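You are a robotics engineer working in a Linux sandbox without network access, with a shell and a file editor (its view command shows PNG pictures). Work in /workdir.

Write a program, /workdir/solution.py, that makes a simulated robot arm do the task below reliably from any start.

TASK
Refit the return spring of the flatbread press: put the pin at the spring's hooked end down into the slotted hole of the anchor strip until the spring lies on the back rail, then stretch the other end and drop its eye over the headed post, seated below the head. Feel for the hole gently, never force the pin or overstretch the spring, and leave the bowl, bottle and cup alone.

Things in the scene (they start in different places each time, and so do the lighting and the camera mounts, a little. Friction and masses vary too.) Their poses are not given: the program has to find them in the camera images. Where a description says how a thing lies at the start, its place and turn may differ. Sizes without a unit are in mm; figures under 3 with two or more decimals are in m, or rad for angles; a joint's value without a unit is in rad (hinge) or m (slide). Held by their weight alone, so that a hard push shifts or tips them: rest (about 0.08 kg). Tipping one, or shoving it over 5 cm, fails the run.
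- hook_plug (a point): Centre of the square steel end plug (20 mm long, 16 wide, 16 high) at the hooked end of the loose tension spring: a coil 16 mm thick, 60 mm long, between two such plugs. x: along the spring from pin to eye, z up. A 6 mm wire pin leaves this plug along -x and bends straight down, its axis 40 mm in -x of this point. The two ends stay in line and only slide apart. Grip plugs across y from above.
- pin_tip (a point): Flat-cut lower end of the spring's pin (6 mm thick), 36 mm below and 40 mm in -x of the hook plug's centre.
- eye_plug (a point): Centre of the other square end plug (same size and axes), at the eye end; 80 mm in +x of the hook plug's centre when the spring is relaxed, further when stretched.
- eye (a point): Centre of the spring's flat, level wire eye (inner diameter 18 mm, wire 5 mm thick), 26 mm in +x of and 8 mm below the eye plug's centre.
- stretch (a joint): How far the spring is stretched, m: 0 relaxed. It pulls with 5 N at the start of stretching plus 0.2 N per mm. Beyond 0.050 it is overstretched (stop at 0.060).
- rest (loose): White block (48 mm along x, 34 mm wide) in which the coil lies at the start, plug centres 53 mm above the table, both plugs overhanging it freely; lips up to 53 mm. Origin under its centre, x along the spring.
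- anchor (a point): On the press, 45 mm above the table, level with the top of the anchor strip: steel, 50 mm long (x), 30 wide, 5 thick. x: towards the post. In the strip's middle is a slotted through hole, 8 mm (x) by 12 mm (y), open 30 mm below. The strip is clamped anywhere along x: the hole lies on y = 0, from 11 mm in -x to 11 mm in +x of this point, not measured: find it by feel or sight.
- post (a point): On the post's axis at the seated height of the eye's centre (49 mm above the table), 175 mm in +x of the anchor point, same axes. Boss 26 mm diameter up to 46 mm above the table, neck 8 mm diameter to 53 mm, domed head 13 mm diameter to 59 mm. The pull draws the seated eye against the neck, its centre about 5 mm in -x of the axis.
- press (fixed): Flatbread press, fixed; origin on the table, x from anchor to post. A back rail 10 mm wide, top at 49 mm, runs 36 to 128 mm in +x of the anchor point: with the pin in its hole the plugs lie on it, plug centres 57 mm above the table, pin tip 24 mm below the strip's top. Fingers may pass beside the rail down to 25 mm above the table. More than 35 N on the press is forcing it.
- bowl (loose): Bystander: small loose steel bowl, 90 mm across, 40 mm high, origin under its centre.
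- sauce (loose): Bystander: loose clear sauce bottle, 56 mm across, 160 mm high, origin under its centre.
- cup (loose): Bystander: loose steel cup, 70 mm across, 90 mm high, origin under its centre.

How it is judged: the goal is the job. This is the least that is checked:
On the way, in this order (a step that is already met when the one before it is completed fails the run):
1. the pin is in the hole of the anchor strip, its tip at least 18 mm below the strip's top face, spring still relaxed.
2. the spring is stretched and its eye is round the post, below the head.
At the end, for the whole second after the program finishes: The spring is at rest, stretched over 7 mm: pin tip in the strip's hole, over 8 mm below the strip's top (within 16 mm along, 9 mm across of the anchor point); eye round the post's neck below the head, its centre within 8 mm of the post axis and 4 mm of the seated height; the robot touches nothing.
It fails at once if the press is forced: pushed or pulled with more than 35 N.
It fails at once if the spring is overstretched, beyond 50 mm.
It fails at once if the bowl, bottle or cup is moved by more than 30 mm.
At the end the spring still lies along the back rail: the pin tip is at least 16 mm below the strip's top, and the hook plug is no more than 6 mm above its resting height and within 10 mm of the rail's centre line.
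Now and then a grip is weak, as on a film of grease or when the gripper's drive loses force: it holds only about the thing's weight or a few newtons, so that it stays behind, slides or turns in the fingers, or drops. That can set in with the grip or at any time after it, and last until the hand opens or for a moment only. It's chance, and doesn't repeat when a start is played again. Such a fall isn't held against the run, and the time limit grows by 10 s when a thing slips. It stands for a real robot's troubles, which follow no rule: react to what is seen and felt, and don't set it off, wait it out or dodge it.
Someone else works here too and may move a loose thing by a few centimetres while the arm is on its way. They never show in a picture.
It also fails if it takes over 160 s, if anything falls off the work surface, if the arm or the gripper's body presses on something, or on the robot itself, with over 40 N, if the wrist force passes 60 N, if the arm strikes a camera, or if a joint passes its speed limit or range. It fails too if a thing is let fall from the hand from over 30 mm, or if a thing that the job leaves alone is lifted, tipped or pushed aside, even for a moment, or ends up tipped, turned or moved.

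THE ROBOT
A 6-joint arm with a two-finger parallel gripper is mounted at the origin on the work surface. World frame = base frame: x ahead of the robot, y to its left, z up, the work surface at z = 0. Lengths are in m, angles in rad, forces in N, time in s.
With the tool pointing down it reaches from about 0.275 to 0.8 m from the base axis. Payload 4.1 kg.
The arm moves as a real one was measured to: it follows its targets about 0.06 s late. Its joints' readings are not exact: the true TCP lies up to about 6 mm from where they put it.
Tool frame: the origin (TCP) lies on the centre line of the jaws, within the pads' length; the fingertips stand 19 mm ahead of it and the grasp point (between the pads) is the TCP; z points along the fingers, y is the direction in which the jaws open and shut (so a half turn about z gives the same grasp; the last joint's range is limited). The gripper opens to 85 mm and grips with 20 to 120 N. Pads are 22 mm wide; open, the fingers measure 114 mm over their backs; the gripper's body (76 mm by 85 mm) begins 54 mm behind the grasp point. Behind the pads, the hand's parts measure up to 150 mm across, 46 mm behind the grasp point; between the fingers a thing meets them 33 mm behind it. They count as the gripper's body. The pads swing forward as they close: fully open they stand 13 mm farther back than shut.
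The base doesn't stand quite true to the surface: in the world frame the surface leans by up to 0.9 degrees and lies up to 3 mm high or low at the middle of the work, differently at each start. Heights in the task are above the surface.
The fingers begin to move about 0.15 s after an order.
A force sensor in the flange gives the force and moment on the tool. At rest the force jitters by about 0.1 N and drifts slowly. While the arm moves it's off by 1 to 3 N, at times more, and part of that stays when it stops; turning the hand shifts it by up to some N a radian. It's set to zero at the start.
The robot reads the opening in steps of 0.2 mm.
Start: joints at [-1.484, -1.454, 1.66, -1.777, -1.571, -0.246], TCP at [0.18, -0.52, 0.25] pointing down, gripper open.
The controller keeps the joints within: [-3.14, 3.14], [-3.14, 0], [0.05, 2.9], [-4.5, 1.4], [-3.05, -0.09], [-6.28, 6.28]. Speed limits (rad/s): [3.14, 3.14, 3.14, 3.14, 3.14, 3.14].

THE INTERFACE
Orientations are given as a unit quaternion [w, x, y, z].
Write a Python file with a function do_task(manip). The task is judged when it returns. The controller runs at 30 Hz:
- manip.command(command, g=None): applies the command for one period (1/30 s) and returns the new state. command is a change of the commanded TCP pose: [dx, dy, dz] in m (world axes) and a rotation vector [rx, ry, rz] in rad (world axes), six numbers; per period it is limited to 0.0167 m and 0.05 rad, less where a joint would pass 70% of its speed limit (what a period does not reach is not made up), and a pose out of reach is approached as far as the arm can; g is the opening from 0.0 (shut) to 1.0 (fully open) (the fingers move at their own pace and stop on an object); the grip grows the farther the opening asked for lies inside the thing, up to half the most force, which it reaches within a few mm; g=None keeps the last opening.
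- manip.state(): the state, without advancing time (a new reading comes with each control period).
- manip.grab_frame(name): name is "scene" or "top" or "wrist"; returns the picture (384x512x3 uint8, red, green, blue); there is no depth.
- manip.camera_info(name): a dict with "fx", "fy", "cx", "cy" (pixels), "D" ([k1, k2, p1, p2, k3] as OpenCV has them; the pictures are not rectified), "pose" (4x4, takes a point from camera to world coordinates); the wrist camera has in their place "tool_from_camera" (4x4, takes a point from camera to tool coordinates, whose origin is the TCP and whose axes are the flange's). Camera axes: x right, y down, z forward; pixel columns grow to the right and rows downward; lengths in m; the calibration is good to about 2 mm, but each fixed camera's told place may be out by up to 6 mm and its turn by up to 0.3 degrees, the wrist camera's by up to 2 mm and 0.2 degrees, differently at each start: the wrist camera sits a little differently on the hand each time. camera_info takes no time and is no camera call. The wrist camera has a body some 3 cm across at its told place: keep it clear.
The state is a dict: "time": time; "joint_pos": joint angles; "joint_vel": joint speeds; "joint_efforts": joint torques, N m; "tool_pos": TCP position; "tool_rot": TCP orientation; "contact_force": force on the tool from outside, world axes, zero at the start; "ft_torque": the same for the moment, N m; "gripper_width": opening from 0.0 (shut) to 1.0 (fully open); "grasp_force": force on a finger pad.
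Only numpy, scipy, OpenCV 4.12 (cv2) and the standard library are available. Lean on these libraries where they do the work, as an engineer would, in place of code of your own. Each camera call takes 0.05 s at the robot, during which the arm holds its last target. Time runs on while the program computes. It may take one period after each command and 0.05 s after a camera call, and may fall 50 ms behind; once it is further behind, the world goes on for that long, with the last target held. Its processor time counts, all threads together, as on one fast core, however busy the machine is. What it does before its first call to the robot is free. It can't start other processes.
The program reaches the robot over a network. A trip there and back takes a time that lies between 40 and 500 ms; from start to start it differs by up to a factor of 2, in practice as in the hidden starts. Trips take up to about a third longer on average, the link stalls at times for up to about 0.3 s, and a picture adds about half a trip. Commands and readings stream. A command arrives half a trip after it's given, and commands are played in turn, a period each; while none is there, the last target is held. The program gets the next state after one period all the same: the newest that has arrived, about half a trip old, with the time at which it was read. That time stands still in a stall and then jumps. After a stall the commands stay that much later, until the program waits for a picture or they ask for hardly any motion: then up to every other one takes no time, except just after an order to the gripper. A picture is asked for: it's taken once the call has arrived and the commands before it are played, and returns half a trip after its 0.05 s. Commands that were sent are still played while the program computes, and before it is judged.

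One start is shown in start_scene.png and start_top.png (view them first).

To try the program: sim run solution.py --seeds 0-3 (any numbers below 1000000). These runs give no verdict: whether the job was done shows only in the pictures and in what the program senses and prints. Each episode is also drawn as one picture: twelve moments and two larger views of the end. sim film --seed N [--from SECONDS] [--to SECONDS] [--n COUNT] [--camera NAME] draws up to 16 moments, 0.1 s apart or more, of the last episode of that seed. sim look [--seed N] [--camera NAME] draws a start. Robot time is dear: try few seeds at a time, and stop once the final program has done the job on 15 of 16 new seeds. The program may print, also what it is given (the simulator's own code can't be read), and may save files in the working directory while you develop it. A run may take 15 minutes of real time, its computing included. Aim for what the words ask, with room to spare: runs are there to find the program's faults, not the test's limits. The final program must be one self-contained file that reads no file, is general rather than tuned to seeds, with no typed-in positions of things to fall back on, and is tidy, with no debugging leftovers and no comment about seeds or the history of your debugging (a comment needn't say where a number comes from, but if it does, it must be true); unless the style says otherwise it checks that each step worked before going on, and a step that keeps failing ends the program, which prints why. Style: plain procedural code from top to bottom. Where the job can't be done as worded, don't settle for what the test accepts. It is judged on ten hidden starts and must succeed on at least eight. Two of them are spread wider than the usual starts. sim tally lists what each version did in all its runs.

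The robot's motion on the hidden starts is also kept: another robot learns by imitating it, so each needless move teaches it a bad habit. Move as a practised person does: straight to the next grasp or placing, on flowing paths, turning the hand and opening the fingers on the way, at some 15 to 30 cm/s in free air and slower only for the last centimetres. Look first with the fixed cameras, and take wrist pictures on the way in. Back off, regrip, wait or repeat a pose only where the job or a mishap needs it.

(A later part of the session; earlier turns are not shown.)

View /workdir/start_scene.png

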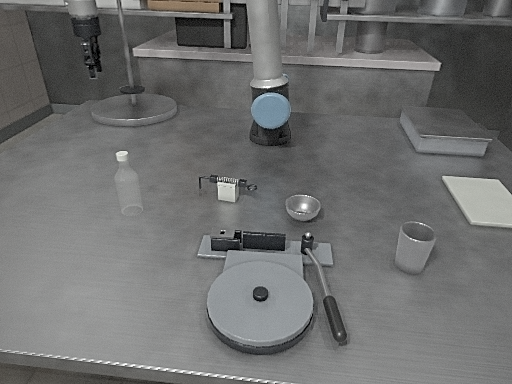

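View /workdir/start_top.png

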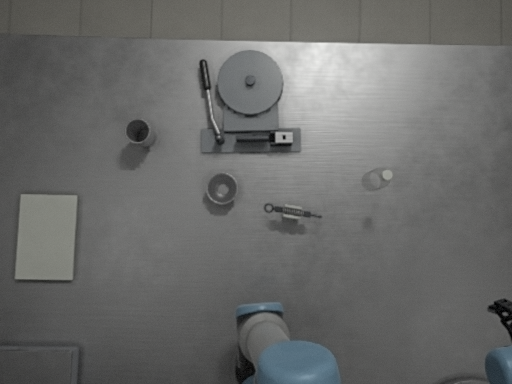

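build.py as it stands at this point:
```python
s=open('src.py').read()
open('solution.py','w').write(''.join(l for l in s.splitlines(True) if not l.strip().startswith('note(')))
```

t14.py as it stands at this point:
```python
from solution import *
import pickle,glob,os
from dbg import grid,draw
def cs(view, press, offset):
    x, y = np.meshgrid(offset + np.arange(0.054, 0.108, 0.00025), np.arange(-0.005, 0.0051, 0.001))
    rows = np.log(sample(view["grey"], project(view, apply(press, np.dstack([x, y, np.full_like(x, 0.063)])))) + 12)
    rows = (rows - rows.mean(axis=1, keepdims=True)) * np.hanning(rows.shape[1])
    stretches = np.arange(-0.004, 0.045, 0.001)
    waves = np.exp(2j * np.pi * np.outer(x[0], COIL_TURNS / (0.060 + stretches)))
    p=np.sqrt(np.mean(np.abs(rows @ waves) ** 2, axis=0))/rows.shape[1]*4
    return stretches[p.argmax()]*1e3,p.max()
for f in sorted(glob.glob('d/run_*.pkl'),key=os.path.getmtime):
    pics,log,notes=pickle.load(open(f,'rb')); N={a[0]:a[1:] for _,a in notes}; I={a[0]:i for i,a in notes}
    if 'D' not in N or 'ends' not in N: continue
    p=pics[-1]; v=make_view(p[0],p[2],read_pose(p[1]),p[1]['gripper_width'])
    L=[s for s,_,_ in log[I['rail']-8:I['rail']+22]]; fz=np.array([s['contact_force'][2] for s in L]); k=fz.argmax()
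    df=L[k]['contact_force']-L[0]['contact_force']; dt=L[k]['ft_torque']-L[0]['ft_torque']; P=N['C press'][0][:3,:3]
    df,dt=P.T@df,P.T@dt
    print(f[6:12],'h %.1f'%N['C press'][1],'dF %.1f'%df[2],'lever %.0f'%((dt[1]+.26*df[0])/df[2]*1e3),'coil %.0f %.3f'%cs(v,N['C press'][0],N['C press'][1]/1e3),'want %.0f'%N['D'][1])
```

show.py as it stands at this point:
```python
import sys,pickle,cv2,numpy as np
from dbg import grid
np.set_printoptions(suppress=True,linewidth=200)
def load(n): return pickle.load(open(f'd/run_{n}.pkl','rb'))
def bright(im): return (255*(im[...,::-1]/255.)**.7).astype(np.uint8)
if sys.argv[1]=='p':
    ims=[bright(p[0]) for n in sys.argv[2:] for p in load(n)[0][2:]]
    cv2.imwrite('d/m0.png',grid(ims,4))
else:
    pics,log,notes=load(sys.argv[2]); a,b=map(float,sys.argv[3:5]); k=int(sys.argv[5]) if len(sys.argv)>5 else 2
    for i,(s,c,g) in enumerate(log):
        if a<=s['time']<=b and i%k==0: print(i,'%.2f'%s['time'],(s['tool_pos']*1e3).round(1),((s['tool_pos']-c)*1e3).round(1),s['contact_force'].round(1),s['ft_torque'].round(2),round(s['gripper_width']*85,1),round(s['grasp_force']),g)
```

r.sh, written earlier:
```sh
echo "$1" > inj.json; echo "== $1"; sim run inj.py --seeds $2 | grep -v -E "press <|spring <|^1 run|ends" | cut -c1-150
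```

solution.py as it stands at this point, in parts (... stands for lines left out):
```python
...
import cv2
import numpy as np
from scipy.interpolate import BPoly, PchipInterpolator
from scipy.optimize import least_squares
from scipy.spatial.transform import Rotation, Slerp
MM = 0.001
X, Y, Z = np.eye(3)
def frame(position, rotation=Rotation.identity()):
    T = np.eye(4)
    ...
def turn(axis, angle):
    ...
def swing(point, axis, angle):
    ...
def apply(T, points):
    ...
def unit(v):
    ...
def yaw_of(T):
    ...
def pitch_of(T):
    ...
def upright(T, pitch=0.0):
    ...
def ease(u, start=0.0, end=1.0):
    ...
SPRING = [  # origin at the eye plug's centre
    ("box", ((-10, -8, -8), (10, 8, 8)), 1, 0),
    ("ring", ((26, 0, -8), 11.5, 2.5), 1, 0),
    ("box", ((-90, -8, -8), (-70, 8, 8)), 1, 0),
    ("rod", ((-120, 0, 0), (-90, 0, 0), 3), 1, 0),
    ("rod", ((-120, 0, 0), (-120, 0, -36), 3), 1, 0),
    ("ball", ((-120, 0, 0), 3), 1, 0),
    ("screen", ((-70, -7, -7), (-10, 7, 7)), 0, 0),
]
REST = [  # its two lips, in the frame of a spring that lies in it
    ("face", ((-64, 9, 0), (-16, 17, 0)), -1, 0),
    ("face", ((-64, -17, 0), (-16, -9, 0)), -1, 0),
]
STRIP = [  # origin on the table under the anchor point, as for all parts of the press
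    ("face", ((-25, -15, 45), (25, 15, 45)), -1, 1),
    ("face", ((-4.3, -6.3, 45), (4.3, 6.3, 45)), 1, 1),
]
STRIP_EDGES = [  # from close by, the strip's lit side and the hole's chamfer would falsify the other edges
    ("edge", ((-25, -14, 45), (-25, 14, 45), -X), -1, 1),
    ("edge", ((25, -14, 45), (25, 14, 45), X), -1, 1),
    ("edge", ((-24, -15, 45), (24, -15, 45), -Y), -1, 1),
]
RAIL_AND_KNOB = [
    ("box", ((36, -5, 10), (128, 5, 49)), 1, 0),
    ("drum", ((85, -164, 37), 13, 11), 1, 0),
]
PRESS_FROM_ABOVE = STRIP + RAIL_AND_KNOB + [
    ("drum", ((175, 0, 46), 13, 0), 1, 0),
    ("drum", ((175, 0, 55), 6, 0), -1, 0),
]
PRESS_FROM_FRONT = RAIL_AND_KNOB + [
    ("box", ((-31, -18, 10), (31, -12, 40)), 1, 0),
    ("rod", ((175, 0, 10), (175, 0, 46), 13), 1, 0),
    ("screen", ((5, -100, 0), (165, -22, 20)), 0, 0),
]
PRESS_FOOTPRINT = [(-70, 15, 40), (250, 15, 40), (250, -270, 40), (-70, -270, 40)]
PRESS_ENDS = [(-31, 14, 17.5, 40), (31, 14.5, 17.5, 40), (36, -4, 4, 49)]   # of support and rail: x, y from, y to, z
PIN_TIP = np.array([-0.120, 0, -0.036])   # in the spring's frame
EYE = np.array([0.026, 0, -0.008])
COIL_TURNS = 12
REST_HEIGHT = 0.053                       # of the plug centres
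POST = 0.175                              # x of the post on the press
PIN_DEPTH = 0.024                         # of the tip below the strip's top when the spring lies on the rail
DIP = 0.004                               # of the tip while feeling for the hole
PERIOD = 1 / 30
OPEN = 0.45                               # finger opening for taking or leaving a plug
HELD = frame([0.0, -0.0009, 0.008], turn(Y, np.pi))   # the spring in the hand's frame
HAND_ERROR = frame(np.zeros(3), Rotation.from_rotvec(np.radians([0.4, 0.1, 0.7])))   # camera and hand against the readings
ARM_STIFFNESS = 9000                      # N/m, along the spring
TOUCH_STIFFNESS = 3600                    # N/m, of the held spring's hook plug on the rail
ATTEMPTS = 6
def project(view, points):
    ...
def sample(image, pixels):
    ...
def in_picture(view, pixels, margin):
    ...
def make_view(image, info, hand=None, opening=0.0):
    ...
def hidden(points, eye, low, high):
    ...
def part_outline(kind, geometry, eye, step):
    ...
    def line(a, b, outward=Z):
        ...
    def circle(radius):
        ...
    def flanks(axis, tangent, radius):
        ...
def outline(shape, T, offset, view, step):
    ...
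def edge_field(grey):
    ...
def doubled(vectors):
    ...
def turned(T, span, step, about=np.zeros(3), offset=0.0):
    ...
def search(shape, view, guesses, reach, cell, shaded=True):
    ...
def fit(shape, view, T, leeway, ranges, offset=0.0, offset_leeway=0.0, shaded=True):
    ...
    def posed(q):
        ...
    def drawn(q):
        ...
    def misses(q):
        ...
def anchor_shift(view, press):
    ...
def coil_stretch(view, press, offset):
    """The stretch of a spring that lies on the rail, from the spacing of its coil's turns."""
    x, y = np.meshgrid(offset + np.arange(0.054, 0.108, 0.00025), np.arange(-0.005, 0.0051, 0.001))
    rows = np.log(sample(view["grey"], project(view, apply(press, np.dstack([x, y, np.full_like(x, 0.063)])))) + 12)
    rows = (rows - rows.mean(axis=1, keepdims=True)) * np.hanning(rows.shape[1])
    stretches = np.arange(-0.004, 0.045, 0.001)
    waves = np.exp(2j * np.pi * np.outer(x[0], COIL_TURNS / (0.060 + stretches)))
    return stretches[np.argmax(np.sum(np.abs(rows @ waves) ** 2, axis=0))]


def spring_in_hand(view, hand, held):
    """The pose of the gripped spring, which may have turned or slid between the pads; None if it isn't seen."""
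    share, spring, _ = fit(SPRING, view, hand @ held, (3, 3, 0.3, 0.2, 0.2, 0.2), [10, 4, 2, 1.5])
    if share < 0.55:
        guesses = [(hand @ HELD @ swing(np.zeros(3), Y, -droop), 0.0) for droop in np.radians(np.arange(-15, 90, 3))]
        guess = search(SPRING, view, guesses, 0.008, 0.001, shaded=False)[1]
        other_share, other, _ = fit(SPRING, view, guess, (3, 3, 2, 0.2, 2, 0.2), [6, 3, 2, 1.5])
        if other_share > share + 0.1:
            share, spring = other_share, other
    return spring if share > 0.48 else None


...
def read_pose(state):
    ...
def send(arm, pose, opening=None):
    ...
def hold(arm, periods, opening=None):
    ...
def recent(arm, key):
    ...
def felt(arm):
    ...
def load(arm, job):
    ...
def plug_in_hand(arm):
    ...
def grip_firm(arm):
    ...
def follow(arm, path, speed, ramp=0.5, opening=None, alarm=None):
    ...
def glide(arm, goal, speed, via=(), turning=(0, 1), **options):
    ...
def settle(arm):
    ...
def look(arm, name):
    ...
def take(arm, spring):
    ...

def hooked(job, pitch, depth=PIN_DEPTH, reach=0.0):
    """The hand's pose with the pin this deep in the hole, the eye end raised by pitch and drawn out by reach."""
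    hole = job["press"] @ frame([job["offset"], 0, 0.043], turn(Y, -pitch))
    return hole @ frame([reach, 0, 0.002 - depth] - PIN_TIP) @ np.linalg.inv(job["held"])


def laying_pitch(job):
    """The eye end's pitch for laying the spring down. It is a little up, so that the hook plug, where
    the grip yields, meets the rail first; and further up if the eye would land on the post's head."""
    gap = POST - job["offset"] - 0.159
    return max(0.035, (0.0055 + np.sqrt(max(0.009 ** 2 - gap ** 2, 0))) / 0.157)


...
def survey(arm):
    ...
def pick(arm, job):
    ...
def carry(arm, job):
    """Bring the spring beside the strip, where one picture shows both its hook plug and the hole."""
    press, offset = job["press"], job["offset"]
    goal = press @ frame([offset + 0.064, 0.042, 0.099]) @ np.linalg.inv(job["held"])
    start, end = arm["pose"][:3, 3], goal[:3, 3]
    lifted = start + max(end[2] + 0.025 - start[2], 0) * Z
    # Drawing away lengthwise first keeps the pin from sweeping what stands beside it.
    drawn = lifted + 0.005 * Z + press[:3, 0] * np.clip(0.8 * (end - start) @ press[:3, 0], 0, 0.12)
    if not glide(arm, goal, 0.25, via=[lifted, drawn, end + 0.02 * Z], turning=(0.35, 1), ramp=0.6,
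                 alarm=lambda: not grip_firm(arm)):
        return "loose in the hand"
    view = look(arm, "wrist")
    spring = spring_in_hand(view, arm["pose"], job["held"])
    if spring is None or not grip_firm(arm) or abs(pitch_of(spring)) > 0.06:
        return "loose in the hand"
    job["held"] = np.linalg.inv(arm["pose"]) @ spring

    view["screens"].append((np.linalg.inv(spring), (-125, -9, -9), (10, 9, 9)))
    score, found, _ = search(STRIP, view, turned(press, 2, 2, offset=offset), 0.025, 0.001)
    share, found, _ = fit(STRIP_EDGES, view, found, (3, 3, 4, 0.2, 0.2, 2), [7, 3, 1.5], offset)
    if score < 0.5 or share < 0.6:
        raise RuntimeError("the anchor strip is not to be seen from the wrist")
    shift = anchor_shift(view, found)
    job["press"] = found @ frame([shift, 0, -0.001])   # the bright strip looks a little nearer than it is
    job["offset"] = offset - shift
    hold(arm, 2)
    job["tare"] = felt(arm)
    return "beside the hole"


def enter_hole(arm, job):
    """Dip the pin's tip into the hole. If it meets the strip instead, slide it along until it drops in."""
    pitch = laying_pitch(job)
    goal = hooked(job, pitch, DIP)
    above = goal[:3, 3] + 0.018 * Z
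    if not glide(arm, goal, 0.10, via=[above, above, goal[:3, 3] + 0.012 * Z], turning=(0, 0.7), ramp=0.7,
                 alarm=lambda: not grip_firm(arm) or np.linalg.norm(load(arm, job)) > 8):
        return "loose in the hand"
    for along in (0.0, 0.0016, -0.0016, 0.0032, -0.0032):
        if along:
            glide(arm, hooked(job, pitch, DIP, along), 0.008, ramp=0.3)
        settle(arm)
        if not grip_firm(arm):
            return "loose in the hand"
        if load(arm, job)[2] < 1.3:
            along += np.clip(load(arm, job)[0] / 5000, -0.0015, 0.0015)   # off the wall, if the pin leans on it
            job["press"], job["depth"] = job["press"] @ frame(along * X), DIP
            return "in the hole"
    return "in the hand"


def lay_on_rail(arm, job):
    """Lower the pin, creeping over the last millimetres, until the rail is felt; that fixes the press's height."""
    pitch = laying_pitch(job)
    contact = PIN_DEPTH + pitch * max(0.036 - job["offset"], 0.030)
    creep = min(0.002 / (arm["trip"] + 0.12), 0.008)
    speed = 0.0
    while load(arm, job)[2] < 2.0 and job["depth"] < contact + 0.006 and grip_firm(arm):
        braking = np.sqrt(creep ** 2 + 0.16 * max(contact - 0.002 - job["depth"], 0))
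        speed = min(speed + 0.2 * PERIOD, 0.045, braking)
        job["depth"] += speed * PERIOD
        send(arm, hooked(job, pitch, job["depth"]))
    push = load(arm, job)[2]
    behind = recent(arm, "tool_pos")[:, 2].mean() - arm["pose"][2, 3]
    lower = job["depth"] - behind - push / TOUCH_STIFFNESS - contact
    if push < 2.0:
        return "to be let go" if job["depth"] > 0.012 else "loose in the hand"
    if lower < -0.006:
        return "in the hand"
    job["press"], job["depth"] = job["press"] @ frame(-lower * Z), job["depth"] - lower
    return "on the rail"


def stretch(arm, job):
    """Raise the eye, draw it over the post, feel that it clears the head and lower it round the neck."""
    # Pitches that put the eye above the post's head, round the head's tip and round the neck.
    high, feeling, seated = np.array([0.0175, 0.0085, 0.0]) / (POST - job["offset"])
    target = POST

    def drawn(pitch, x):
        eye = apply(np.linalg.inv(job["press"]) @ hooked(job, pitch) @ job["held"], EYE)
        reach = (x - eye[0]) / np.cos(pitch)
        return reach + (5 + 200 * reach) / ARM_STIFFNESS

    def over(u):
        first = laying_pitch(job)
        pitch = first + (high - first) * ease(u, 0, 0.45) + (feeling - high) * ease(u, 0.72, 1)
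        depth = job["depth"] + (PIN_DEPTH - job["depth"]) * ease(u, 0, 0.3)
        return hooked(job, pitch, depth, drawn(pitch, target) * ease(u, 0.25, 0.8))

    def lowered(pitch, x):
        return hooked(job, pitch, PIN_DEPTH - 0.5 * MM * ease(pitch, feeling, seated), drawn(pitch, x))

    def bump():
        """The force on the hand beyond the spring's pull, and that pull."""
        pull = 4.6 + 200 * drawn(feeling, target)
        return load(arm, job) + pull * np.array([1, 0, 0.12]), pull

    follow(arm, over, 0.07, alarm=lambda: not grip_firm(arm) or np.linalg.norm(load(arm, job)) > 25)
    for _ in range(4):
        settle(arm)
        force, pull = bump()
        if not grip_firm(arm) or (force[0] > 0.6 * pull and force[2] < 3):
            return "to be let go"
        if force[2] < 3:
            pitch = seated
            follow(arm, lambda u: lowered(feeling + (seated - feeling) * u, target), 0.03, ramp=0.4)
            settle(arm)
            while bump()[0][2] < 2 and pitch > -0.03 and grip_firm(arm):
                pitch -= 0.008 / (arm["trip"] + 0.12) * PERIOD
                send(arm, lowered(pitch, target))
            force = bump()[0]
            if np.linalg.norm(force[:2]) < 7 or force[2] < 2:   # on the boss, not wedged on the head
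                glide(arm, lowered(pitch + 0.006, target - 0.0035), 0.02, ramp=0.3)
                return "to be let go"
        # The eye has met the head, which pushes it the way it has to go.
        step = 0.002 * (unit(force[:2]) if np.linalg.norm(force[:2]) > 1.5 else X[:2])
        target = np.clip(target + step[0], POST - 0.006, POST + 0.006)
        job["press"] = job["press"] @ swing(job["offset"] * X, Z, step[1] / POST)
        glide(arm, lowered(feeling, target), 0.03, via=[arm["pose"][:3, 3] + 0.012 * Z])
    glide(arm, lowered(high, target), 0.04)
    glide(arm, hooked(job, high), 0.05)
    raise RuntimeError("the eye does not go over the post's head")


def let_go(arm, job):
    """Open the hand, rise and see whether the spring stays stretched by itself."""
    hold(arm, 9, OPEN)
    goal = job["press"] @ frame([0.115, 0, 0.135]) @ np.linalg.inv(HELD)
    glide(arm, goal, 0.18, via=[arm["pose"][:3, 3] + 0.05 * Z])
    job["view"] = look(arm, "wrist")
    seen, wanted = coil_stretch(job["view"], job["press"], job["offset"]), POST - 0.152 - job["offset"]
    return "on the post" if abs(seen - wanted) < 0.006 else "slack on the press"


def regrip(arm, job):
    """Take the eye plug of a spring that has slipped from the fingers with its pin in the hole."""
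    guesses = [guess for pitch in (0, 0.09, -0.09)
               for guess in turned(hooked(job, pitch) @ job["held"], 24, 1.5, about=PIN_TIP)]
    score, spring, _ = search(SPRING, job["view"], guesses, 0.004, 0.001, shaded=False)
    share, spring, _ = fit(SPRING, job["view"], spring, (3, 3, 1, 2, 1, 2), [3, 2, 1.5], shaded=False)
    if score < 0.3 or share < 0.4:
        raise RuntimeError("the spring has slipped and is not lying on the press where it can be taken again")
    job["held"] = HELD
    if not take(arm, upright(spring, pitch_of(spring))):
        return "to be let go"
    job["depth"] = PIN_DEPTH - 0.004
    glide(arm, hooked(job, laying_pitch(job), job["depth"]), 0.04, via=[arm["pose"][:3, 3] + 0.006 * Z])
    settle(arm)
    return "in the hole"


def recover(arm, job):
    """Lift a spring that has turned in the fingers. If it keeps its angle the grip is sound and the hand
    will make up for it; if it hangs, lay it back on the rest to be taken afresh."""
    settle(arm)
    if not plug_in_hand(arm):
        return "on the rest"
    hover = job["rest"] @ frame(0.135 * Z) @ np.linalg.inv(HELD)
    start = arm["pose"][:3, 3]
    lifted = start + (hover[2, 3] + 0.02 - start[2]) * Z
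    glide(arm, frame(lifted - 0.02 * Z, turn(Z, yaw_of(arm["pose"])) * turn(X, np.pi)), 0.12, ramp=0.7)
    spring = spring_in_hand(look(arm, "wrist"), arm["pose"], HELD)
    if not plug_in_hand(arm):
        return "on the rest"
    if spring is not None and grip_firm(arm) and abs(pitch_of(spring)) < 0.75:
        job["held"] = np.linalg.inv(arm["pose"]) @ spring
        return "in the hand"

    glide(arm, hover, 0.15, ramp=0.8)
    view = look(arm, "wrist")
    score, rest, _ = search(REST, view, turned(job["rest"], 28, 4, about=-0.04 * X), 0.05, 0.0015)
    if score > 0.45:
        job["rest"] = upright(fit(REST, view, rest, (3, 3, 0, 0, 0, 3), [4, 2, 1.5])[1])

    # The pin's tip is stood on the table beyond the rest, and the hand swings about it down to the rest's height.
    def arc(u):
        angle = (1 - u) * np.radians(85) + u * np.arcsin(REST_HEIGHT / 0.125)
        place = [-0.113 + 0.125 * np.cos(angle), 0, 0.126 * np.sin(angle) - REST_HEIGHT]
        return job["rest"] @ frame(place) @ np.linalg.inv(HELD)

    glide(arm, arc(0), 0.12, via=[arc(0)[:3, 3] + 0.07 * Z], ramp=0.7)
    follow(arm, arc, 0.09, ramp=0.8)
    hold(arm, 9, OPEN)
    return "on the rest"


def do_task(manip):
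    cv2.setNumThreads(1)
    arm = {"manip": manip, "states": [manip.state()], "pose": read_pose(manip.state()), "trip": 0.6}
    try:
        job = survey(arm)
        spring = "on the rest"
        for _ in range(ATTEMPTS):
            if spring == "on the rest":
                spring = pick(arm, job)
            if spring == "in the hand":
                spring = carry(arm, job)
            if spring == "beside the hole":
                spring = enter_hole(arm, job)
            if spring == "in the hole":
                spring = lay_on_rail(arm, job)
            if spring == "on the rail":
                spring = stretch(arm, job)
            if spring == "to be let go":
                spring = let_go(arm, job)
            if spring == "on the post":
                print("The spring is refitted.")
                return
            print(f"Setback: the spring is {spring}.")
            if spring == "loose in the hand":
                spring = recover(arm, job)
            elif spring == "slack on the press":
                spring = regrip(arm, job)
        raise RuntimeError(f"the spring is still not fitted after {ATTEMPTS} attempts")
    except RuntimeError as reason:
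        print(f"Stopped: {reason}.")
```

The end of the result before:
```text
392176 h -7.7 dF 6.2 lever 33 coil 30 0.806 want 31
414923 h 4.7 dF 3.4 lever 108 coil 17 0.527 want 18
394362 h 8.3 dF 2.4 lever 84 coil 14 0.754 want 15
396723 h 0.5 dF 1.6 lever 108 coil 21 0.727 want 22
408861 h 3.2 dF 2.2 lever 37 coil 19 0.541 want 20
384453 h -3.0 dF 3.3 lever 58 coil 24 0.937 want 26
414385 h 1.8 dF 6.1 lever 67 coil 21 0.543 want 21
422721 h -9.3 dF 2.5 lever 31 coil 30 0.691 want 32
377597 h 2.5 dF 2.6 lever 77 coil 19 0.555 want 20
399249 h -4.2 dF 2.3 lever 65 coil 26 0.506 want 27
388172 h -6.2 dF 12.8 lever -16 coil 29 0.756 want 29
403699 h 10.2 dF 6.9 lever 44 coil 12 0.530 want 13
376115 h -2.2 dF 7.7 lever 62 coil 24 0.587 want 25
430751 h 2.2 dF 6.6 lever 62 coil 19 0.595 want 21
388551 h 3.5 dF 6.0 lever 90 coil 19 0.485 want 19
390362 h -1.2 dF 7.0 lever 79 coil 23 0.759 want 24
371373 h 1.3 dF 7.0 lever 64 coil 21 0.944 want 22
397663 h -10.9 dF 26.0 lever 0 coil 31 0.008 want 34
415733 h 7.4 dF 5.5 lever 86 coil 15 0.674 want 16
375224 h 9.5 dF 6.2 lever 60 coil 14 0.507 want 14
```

```bash
cd /workdir; python - <<'E'
s=open('src.py').read()
def rep(a,b):
    global s
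    assert s.count(a)==1,(s.count(a),a)
    s=s.replace(a,b)
def between(a,b,new):
    global s
    i=s.index(a); j=s.index(b,i); s=s[:i]+new+s[j:]
rep('''from the spacing of its coil's turns."""''','''from the spacing of its coil's turns; None if no coil lies there."""''')
between("    return stretches[np.argmax","\n\ndef spring_in_hand",'''    amplitude = np.sqrt(np.mean(np.abs(rows @ waves) ** 2, axis=0)) * 4 / rows.shape[1]
    return stretches[np.argmax(amplitude)] if amplitude.max() > 0.15 else None
''')
between("def laying_pitch","\n\n# ------",'''def laying(job):
    """The pitch at which the spring is laid down, and the pin's depth when it then meets the rail.
    The eye end is kept a little up, so that the hook plug, where the grip yields, touches first;
    and further up if the eye would land on the post's head."""
    lever = max(0.036 - job["offset"], 0.030)
    gap = POST - job["offset"] - 0.159
    pitch = max(0.0036 / (0.110 - lever), (0.0055 + np.sqrt(max(0.009 ** 2 - gap ** 2, 0))) / 0.157)
    return pitch, PIN_DEPTH + pitch * lever
''')
rep('''    pitch = laying_pitch(job)
    contact = PIN_DEPTH + pitch * max(0.036 - job["offset"], 0.030)
''','''    pitch, contact = laying(job)
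''')
s=s.replace("laying_pitch(job)","laying(job)[0]")
rep("min(0.002 / (arm","min(0.0017 / (arm")
between("    follow(arm, over, 0.07","\n\ndef let_go",'''    def sound():
        return grip_firm(arm) and np.linalg.norm(load(arm, job)[:2]) < 22

    tries = 4 if follow(arm, over, 0.07, alarm=lambda: not sound()) else 0
    for _ in range(tries):
        settle(arm)
        force, pull = bump()
        note("post", force, pull)
        if not sound() or (force[0] > 0.3 * pull and force[2] < 3):   # the plug has slid in the fingers
            break
        if force[2] < 3:
            pitch = seated
            follow(arm, lambda u: lowered(feeling + (seated - feeling) * u, target), 0.03, ramp=0.4)
            settle(arm)
            note("down", bump()[0])
            while bump()[0][2] < 2 and pitch > -0.03 and grip_firm(arm):
                pitch -= 0.008 / (arm["trip"] + 0.12) * PERIOD
                send(arm, lowered(pitch, target))
            force = bump()[0]
            note("boss", force, pitch * 175)
            if np.linalg.norm(force[:2]) < 7 or force[2] < 2:   # not wedged on the head
                glide(arm, lowered(pitch + 0.006, target - 0.0035), 0.02, ramp=0.3)
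                return "to be let go"
        # The eye has met the head, which pushes it the way it has to go.
        step = 0.002 * (unit(force[:2]) if np.linalg.norm(force[:2]) > 1.5 else X[:2])
        target = np.clip(target + step[0], POST - 0.006, POST + 0.006)
        job["press"] = job["press"] @ swing(job["offset"] * X, Z, step[1] / POST)
        glide(arm, lowered(feeling, target), 0.03, via=[arm["pose"][:3, 3] + 0.012 * Z])

    # It hasn't worked. If the plug is still in the hand, ease the spring back rather than let it snap.
    settle(arm)
    if plug_in_hand(arm):
        goal = hooked(job, laying(job)[0])
        glide(arm, goal, 0.05, via=[arm["pose"][:3, 3] + 0.014 * Z, goal[:3, 3] + 0.016 * Z])
    return "to be let go"
''')
rep('''    note("D", seen * 1e3, wanted * 1e3)
    return "on the post" if abs(seen - wanted) < 0.006''','''    note("D", seen and seen * 1e3, wanted * 1e3)
    return "on the post" if seen is not None and abs(seen - wanted) < 0.006''')
rep("if score < 0.3 or share < 0.4:","if score < 0.36 or share < 0.45:")
between("def recover","\n\ndef do_task",'''def lay_back(arm, job):
    """Lift a spring that may have turned in the fingers and, if it has, lay it back in the rest to be taken afresh."""
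    settle(arm)
    if not plug_in_hand(arm):
        return "on the rest"
    hover = job["rest"] @ frame(0.135 * Z) @ np.linalg.inv(HELD)
    lifted = np.r_[arm["pose"][:2, 3], hover[2, 3]]
    glide(arm, frame(lifted, turn(Z, yaw_of(arm["pose"])) * turn(X, np.pi)), 0.14, ramp=0.7)
    spring = spring_in_hand(look(arm, "wrist"), arm["pose"], HELD)
    droop = np.pi / 2 if spring is None else pitch_of(spring)
    if not plug_in_hand(arm):
        return "on the rest"
    if abs(droop) < 0.05 and grip_firm(arm):
        job["held"] = HELD
        return "in the hand"

    glide(arm, hover, 0.15, ramp=0.8)
    view = look(arm, "wrist")
    score, rest, _ = search(REST, view, turned(job["rest"], 28, 4, about=-0.04 * X), 0.05, 0.0015)
    note("rest", np.linalg.inv(job["rest"]) @ rest, score)
    if score > 0.5:
        job["rest"] = upright(fit(REST, view, rest, (3, 3, 0, 0, 0, 3), [4, 2, 1.5])[1])

    # The pin's tip stands on the table beyond the rest while the hand swings down about it, which turns
    # the spring back. The last of the droop, which the table can't take out, is made up by tilting the hand.
    def arc(u):
        angle = (1 - u) * np.radians(85) + u * np.arcsin(REST_HEIGHT / 0.125)
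        place = [0.125 * np.cos(angle) - 0.113, 0, 0.126 * np.sin(angle) - REST_HEIGHT]
        return job["rest"] @ frame(place, turn(Y, min(droop, 0.35) * ease(u, 0.6, 0.95))) @ np.linalg.inv(HELD)

    glide(arm, arc(0), 0.12, via=[arc(0)[:3, 3] + 0.07 * Z], ramp=0.7)
    follow(arm, arc, 0.09, ramp=0.8)
    hold(arm, 9, OPEN)
    return "on the rest"
''')
rep("spring = recover(arm, job)","spring = lay_back(arm, job)")
rep('''    if not glide(arm, goal, 0.25, via=[lifted''','''    if not glide(arm, goal, 0.25, via=[lifted''')
open('src.py','w').write(s)
E
sh r.sh '{}' 25; sh r.sh '{"weak":["carry",0.8,0.35,15.85],"grease":1}' 24;  sh r.sh '{"weak":["stretch",0.7,0.4,36]}' 28; python build.py; python t14.py | tail -3
```

```text
== {}
seed 25: ran (26.5 s, 0.81 s of it while the program computed)
  peaks (forces smoothed over 0.04 s; joint_speed as a share of its limit): {'wrist_N': 18.41, 'joint_speed': 0.29}
  printed:
    6.7 A <(503.78 235.53 51.51)|(-0.14 -0.10 92.21)> 0.672 0.803
    12.2 in hand <(0.14 -0.89 0.05)|(-0.05 0.01 -0.11)> 0.805
    14.6 touch 0 (-0.20 -0.11 0.44) 0.0569
    17.4 rail 1 (0.14 -0.11 2.16) 1.81
    19.5 post (0.16 -0.84 -0.01) 12.9
    20.8 down (0.04 -1.03 0.29)
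    22.2 boss (0.06 -0.59 2.13) -2.93
    24.9 D 33 33.8
    The spring is refitted.
    run_397663
seed 25 drawn, picture: /workdir/pics/film_53_25.png
== {"weak":["carry",0.8,0.35,15.85],"grease":1}
seed 24: stopped at 22.45 s: the force at the wrist passed 60 N (22.45 s, 0.91 s of it while the program computed)
  peaks (forces smoothed over 0.04 s; joint_speed as a share of its limit): {'wrist_N': 60.18, 'joint_speed': 0.27}
  printed:
    6.8 A <(563.49 209.76 54.55)|(-0.27 -0.21 89.28)> 0.582 0.743
    Setback: the spring is loose in the hand.
    13.7 in hand <(-2.25 -0.96 1.84)|(-0.30 -47.74 0.26)> 0.703
    17.3 rest <(33.05 -14.37 0.00)|(0.00 0.00 -4.00)> 0.325
seed 24 drawn, picture: /workdir/pics/film_54_24.png
== {"weak":["stretch",0.7,0.4,36]}
seed 28: ran (23.42 s, 0.8 s of it while the program computed)
  peaks (forces smoothed over 0.04 s; joint_speed as a share of its limit): {'wrist_N': 10.38, 'joint_speed': 0.3}
  printed:
    6.8 A <(558.20 297.45 53.44)|(-0.19 -0.39 79.77)> 0.621 0.779
    11.9 in hand <(-0.57 -1.02 0.47)|(-0.01 -0.02 -0.11)> 0.607
    14.1 touch 0 (-0.41 0.09 -0.14) 0.0563
    16.9 rail 1.01 (-0.46 0.06 2.20) 1.92
    18.9 post (12.30 -0.18 2.73) 12.8
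    21.6 D None 33.1
    Setback: the spring is slack on the press.
    21.9 R <(105.29 -42.48 57.07)|(1.62 0.20 -19.50)> 0.297 0.274
    Stopped: the spring has slipped and is not lying on the press where it can be taken again.
    run_367910
seed 28 drawn, picture: /workdir/pics/film_55_28.png
375224 h 9.5 dF 6.2 lever 60 coil 14 0.507 want 14
397663 h -10.8 dF 7.2 lever 60 coil 33 0.593 want 34
367910 h -10.1 dF 7.3 lever 44 coil 42 0.006 want 33
```

View /workdir/pics/film_55_28.png

View /workdir/pics/film_54_24.png

```bash
cd /workdir; python show.py l 397663 19.3 23.5 3 | cut -c1-120;  python show.py l 367910 17 20.5 3 | cut -c1-120; sim film --seed 24 --from 20.9 --to 22.4 --n 12 --camera wrist
```

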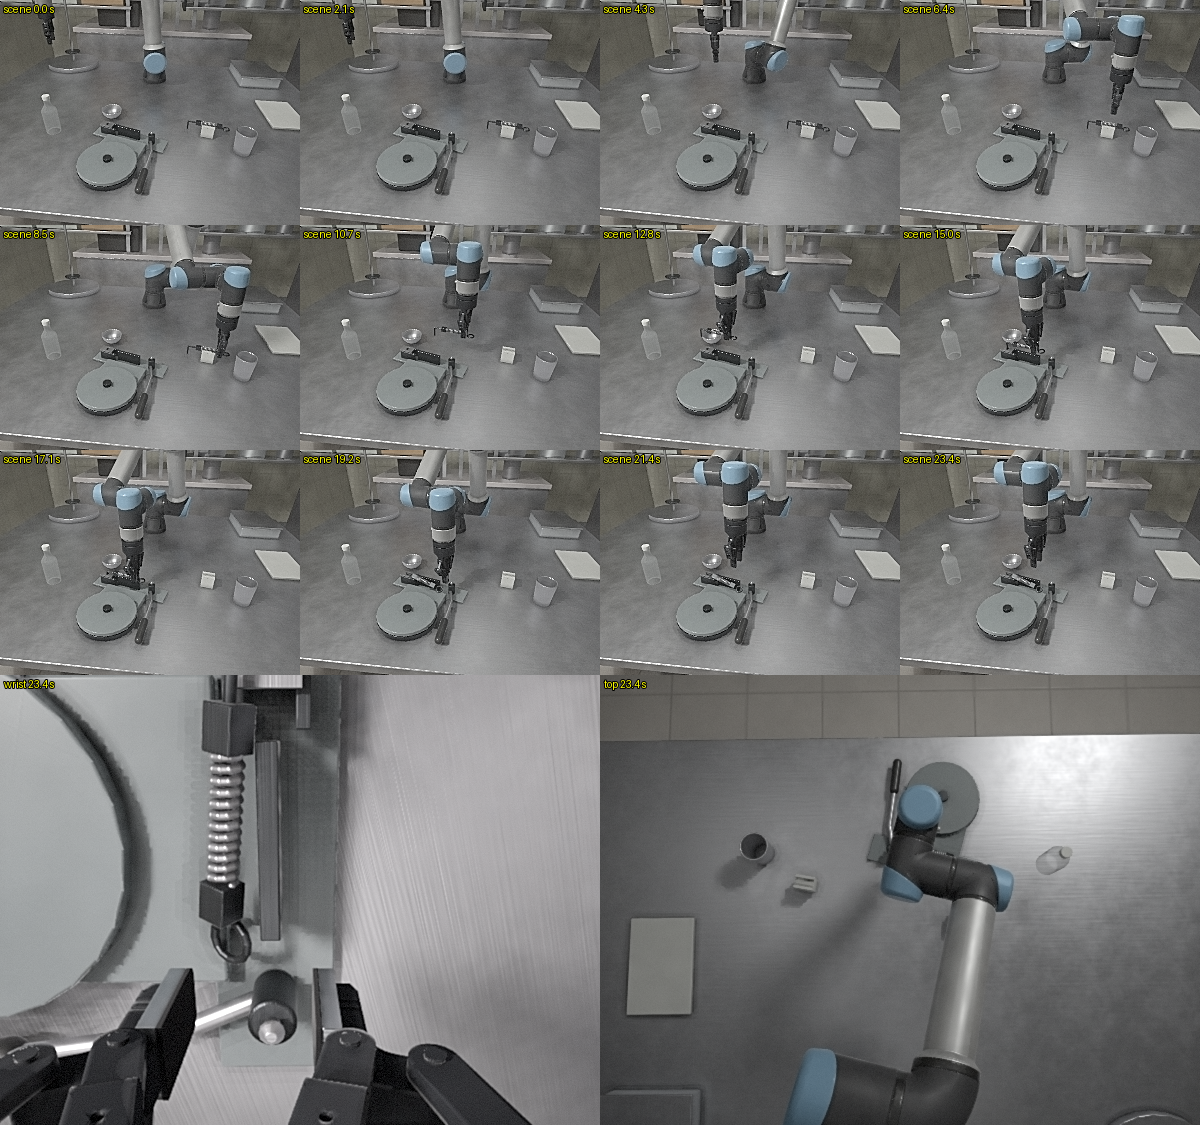

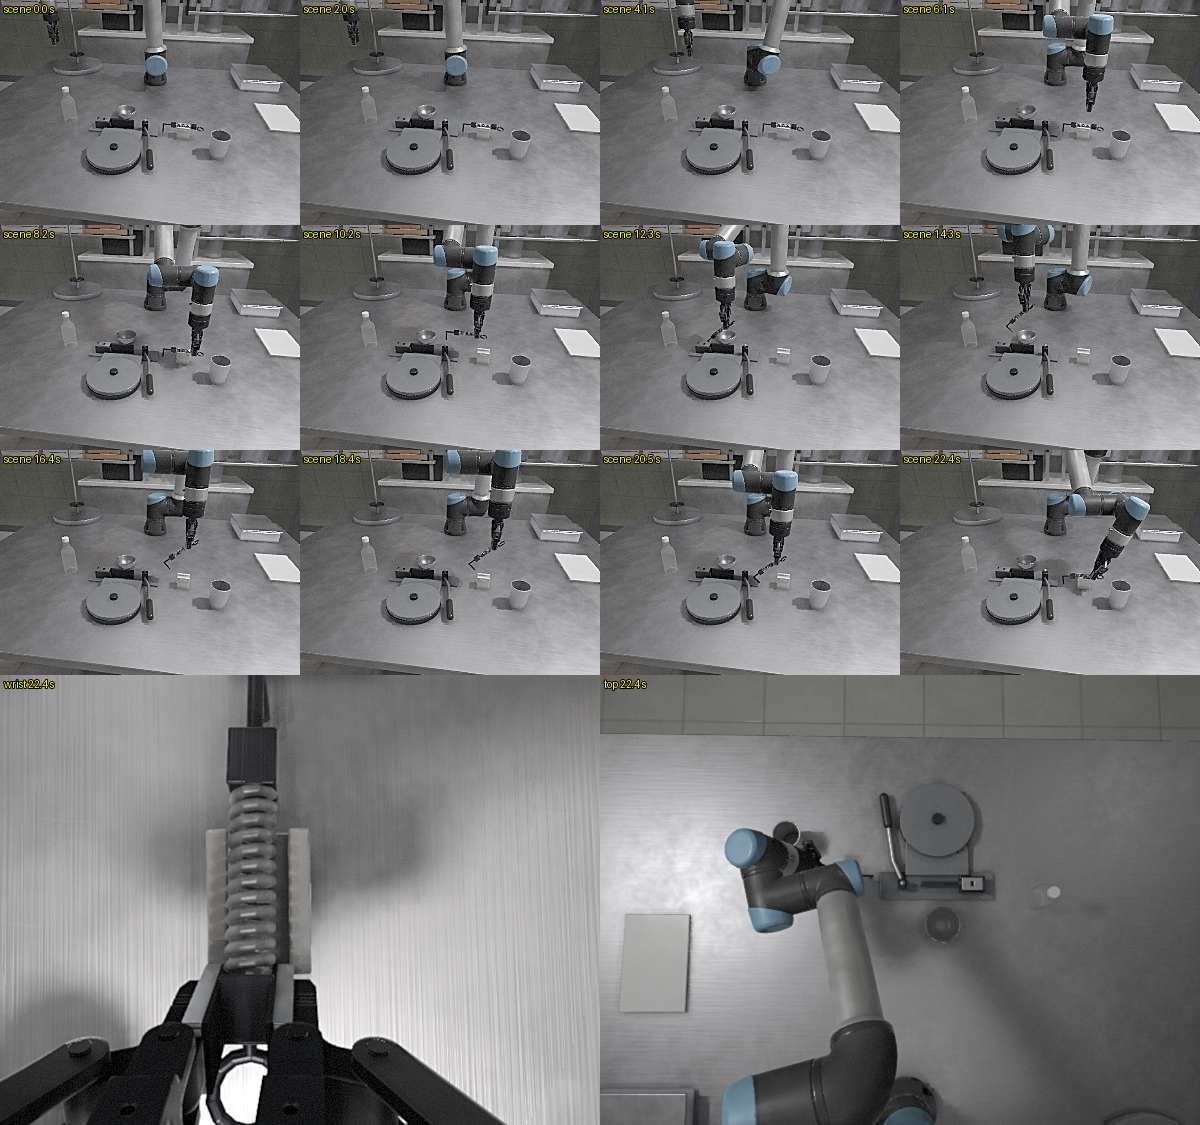

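```text
456 19.34 [503.2 -79.5  73.2] [-0.1 -1.1  0.2] [ -0.5 -12.6  -2.8] [-3.28  0.06  0.12] 14.6 60 None
459 19.47 [503.2 -79.5  73. ] [-0.1 -1.2  0. ] [ -0.7 -12.5  -3. ] [-3.29  0.07  0.11] 14.6 60 None
462 19.57 [503.2 -79.5  73. ] [-0.1 -1.2  0.1] [ -0.6 -12.4  -3.1] [-3.31  0.05  0.13] 14.6 60 None
465 19.68 [503.3 -79.6  73. ] [-0.1 -1.3  0.7] [ -0.8 -12.4  -3.1] [-3.29  0.07  0.12] 14.6 60 None
468 19.77 [503.2 -79.6  73. ] [-0.1 -1.4  1.8] [ -0.6 -12.4  -3. ] [-3.28  0.06  0.12] 14.6 60 None
471 19.88 [503.3 -79.6  73. ] [-0.1 -1.5  3.3] [ -0.7 -12.2  -3. ] [-3.29  0.05  0.14] 14.6 60 None
474 19.98 [503.3 -79.6  73. ] [-0.1 -1.7  4.7] [ -0.8 -12.5  -2.9] [-3.29  0.03  0.13] 14.6 60 None
477 20.07 [503.3 -79.6  73. ] [-0.1 -1.8  6. ] [ -0.6 -12.2  -2.9] [-3.29  0.07  0.13] 14.6 60 None
480 20.18 [503.3 -79.6  72.9] [-0.1 -1.9  6.6] [ -0.9 -12.3  -3. ] [-3.28  0.07  0.11] 14.6 60 None
483 20.27 [503.3 -79.6  72.3] [-0.1 -1.9  6.2] [ -0.3 -12.4  -3.1] [-3.27  0.07  0.12] 14.6 60 None
486 20.34 [503.3 -79.5  71.5] [-0.1 -1.8  5.3] [ -1.2 -12.2  -3.1] [-3.25  0.05  0.12] 14.6 60 None
489 20.47 [503.3 -79.3  69.7] [-0.1 -1.6  3.6] [ -0.5 -12.2  -2.5] [-3.2   0.07  0.12] 14.6 60 None
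492 20.57 [503.3 -79.1  68.2] [-0.1 -1.4  2.1] [ -0.4 -11.9  -3.1] [-3.18  0.06  0.13] 14.6 60 None
495 20.68 [503.3 -78.9  67. ] [-0.1 -1.2  0.8] [ -0.8 -12.4  -2.8] [-3.12  0.05  0.14] 14.6 60 None
498 20.77 [503.3 -78.8  66.3] [-0.1 -1.1  0.2] [ -0.7 -12.5  -2.7] [-3.14  0.05  0.13] 14.6 60 None
501 20.85 [503.3 -78.9  66.2] [-0.1 -1.2  0.1] [ -0.4 -12.8  -2.6] [-3.14  0.04  0.13] 14.6 60 None
504 20.98 [503.3 -78.9  66.2] [-0.1 -1.2  0.4] [ -0.7 -12.7  -2.5] [-3.13  0.04  0.15] 14.6 60 None
507 21.07 [503.3 -78.9  66.2] [-0.1 -1.2  0.6] [ -0.7 -12.5  -2.7] [-3.13  0.05  0.13] 14.6 60 None
510 21.14 [503.3 -78.9  66.2] [-0.1 -1.3  0.7] [ -0.4 -12.6  -2.3] [-3.12  0.06  0.14] 14.6 60 None
513 21.26 [503.3 -78.9  66.2] [-0.1 -1.3  0.9] [ -0.7 -12.8  -2.5] [-3.13  0.06  0.13] 14.6 60 None
516 21.38 [503.3 -78.9  66.2] [-0.1 -1.3  1.2] [ -0.6 -12.7  -2.5] [-3.14  0.05  0.16] 14.6 60 None
519 21.46 [503.3 -78.9  66.1] [-0.1 -1.3  1.3] [ -0.6 -12.5  -2.8] [-3.13  0.06  0.14] 14.6 60 None
522 21.52 [503.3 -78.9  66. ] [-0.1 -1.3  1.4] [ -0.5 -12.6  -2.7] [-3.11  0.05  0.13] 14.6 60 None
525 21.63 [503.3 -78.8  65.8] [-0.1 -1.3  1.4] [ -0.7 -12.5  -2.9] [-3.13  0.05  0.14] 14.6 60 None
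528 21.78 [503.3 -78.8  65.5] [-0.1 -1.3  1.2] [ -0.5 -12.6  -2.6] [-3.11  0.01  0.14] 14.6 60 None
531 21.88 [503.3 -78.8  65.3] [-0.1 -1.3  1.3] [ -0.8 -12.5  -2.7] [-3.11  0.04  0.14] 14.6 60 None
534 21.98 [503.3 -78.8  65.1] [-0.1 -1.3  1.2] [ -0.3 -12.3  -2.6] [-3.11  0.05  0.14] 14.6 60 None
537 22.02 [503.3 -78.7  65. ] [-0.1 -1.3  1.4] [ -0.6 -12.6  -2.6] [-3.11  0.03  0.14] 14.6 60 None
540 22.16 [503.4 -78.7  64.8] [-0.  -1.3  1.4] [ -1.1 -12.4  -0.3] [-3.04  0.22  0.1 ] 14.6 61 None
543 22.26 [503.4 -78.7  64.8] [ 0.  -1.3  1.3] [ -1.4 -12.    0.9] [-2.98  0.26  0.07] 14.6 61 None
546 22.28 [503.4 -78.7  64.7] [ 0.1 -0.6  1.1] [ -1.7 -11.9   2. ] [-2.98  0.33  0.05] 14.6 61 None
549 22.38 [503.5 -78.8  64.7] [0.3 0.7 0.7] [ -2.4 -11.8   4.6] [-2.95  0.5   0.01] 14.6 61 None
552 22.57 [503.7 -78.8  64.6] [0.5 1.8 0.3] [ -3.5 -11.3   9.5] [-2.84  0.82 -0.04] 14.6 62 None
555 22.68 [503.8 -78.8  64.5] [0.7 2.2 0.1] [ -4.1 -11.2  12.7] [-2.75  0.97 -0.06] 14.6 62 None
558 22.78 [503.9 -78.9  64.5] [0.8 2.2 0.1] [ -4.5 -11.1  15.3] [-2.7   1.1  -0.11] 14.6 63 0.45
561 22.86 [503.9 -79.   64.6] [0.8 2.1 0.1] [-3.5 -9.8 13.6] [-2.39  0.81 -0.11] 14.6 62 0.45
564 22.98 [503.8 -79.8  64.6] [0.6 1.2 0.2] [ -1.3 -10.1   7.2] [-2.52  0.27 -0.06] 14.6 62 0.45
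567 23.08 [503.5 -81.2  64.7] [ 0.3 -0.2  0.1] [ -0.9 -10.8   2.4] [-2.78  0.17  0.01] 14.6 61 None
570 23.18 [503.3 -82.1  64.8] [ 0.1 -1.  -2.2] [ -0.6 -11.4   0.5] [-2.84  0.14  0.04] 14.6 61 None
573 23.26 [503.3 -82.3  64.8] [ 0.2 -0.9 -9.9] [ -0.6 -11.1   0.8] [-2.82  0.1   0.06] 14.6 61 None
576 23.37 [503.3 -82.3  64.8] [  0.2   0.8 -23.5] [ -0.6 -11.    0.9] [-2.84  0.1   0.05] 14.6 61 None
579 23.48 [503.1 -81.3  64.5] [  0.3   6.1 -40.4] [-0.2  0.3  0.5] [ 0.02 -0.01 -0.  ] 26.6 0 None
399 17.07 [615.2 -20.7  68.8] [0.1 0.1 0. ] [-1.1 -0.2  2.8] [-0.12  0.25 -0.06] 14.8 62 None
402 17.11 [615.2 -20.7  68.7] [ 0.2  0.5 -3.2] [-1.1 -0.1  3.1] [-0.16  0.27 -0.02] 14.8 62 None
405 17.27 [615.3 -20.7  68.3] [ 0.2  0.1 -7.6] [-1.1  0.4  4.5] [-0.19  0.32 -0.06] 14.8 62 None
408 17.38 [615.4 -20.7  68.2] [-1.4 -5.8 -9.3] [-1.3  0.2  5.3] [-0.2   0.4  -0.07] 14.8 62 None
411 17.43 [615.4 -20.7  68. ] [ -3.3 -12.3 -10.3] [-1.5  0.1  5.9] [-0.23  0.43 -0.05] 14.8 62 None
414 17.58 [615.4 -20.8  68. ] [ -5.1 -19.  -11. ] [-1.1 -0.1  6. ] [-0.34  0.35 -0.03] 14.8 62 None
417 17.66 [615.3 -20.9  68.7] [ -7.  -25.6 -11. ] [-1.  -0.9  3.6] [-0.44  0.21 -0.03] 14.8 62 0.4235294117647059
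420 17.76 [615.  -21.   70.8] [ -9.2 -32.3  -9.5] [-0.6 -0.2 -2.3] [-0.02 -0.01  0.01] 14.8 61 0.4235294117647059
423 17.86 [614.9 -21.1  74.6] [-11.1 -38.7  -5.8] [-1.  -1.2 -1.8] [-0.16  0.05 -0.  ] 14.8 61 0.4235294117647059
426 17.97 [616.2 -16.9  77. ] [-10.  -35.4  -0. ] [-1.7 -7.6 -2.9] [-1.57  0.33  0.07] 14.8 61 0.4235294117647059
429 18.04 [617.5 -12.3  77.7] [ -8.8 -30.9   3.2] [-2.2 -7.2 -3.3] [-1.8   0.38  0.04] 14.8 61 None
432 18.12 [619.   -6.9  78.3] [ -7.3 -25.6   4.9] [-2.3 -8.5 -2.8] [-2.09  0.47  0.06] 14.8 61 None
435 18.28 [621.9   3.4  79.2] [ -4.4 -15.4   6.1] [ -3.4 -10.4  -3.1] [-2.61  0.59  0.09] 14.8 61 None
438 18.30 [622.2   4.4  79.3] [ -4.1 -14.3   6.2] [ -3.1 -10.8  -3.4] [-2.63  0.63  0.07] 15.3 36 None
441 18.38 [623.9   9.8  80. ] [-2.4 -9.   6.9] [ -2.7 -10.6  -1.9] [-2.85  0.48  0.11] 26.6 4 None
444 18.54 [626.2  18.2  78.8] [-0.1 -0.6  5.7] [-0.5  0.1  0.3] [-0.05  0.    0.01] 36.0 0 None
447 18.68 [626.2  18.7  74.8] [-0.1 -0.1  1.7] [-0.7 -0.6  0.1] [-0.08 -0.01  0.02] 36.0 0 None
450 18.78 [626.3  18.8  73.4] [-0.   0.1  0.3] [-0.2 -0.6  0.2] [-0.07  0.   -0.  ] 24.0 0 None
453 18.88 [626.3  18.8  73. ] [-0.   0.1 -0. ] [-0.3 -0.4  0. ] [-0.03 -0.01 -0.  ] 10.4 0 None
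456 18.97 [626.3  18.8  73.1] [0. 0. 0.] [-0.6 -0.6  0.1] [-0.08  0.01  0.  ] 0.2 0 None
459 19.07 [626.3  18.8  73.1] [0. 0. 0.] [-0.6 -0.4 -0. ] [-0.07 -0.   -0.02] 0.0 0 None
462 19.17 [626.3  18.8  73.1] [0. 0. 0.] [-0.5 -0.5 -0. ] [-0.06 -0.01  0.02] 0.0 0 None
465 19.23 [626.3  18.7  73.1] [-0. -0. -0.] [-0.5 -0.7  0.2] [-0.07 -0.01 -0.01] 0.0 0 None
468 19.32 [626.3  18.7  73.1] [-0.  0. -0.] [-0.6 -0.4  0.1] [-0.09  0.01  0.02] 0.0 0 None
471 19.47 [626.3  18.8  73.1] [0. 0. 0.] [-0.5 -0.6  0.1] [-0.04  0.01 -0.01] 0.0 0 0.45
474 19.53 [626.3  18.7  73.1] [ 0. -0.  0.] [-0.6 -0.5  0. ] [-0.06 -0.01 -0.  ] 0.0 0 0.45
477 19.67 [626.3  18.8  73.1] [-0.  0. -0.] [-0.7 -0.6  0.1] [-0.07  0.01  0.01] 0.0 0 0.45
480 19.77 [626.3  18.7  73.1] [ 0.  -0.  -0.1] [-0.7 -0.6  0.2] [-0.09 -0.01 -0.  ] 0.0 0 None
483 19.87 [626.3  18.7  73.1] [ 0.   0.  -2.4] [-0.7 -0.5  0. ] [-0.06  0.01  0.01] 0.0 0 None
486 19.97 [626.3  18.8  73.1] [ 0.1  0.3 -9.8] [-0.6 -0.4 -0. ] [-0.07 -0.    0.01] 0.0 0 None
489 20.04 [626.3  18.8  73.1] [  0.5   2.1 -22.8] [-0.6 -0.5 -0. ] [-0.06  0.    0.01] 0.0 0 None
492 20.17 [626.3  18.8  73.1] [  1.6   6.5 -38.2] [-0.6 -0.8  0.2] [-0.06  0.   -0.01] 5.8 0 None
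495 20.24 [626.3  18.7  73.1] [  3.6  14.2 -52.4] [-0.6 -0.5  0.3] [-0.04  0.01  0.  ] 17.0 0 None
498 20.34 [626.3  18.8  73.1] [  5.9  23.6 -63. ] [-0.7 -0.6  0.1] [-0.07 -0.    0.01] 31.8 0 None
501 20.47 [626.2  18.8  74.9] [  7.7  30.9 -67. ] [-0.6 -0.4 -0.8] [-0.08 -0.02  0.02] 38.3 0 None
picture: /workdir/pics/part_1_24.png
```

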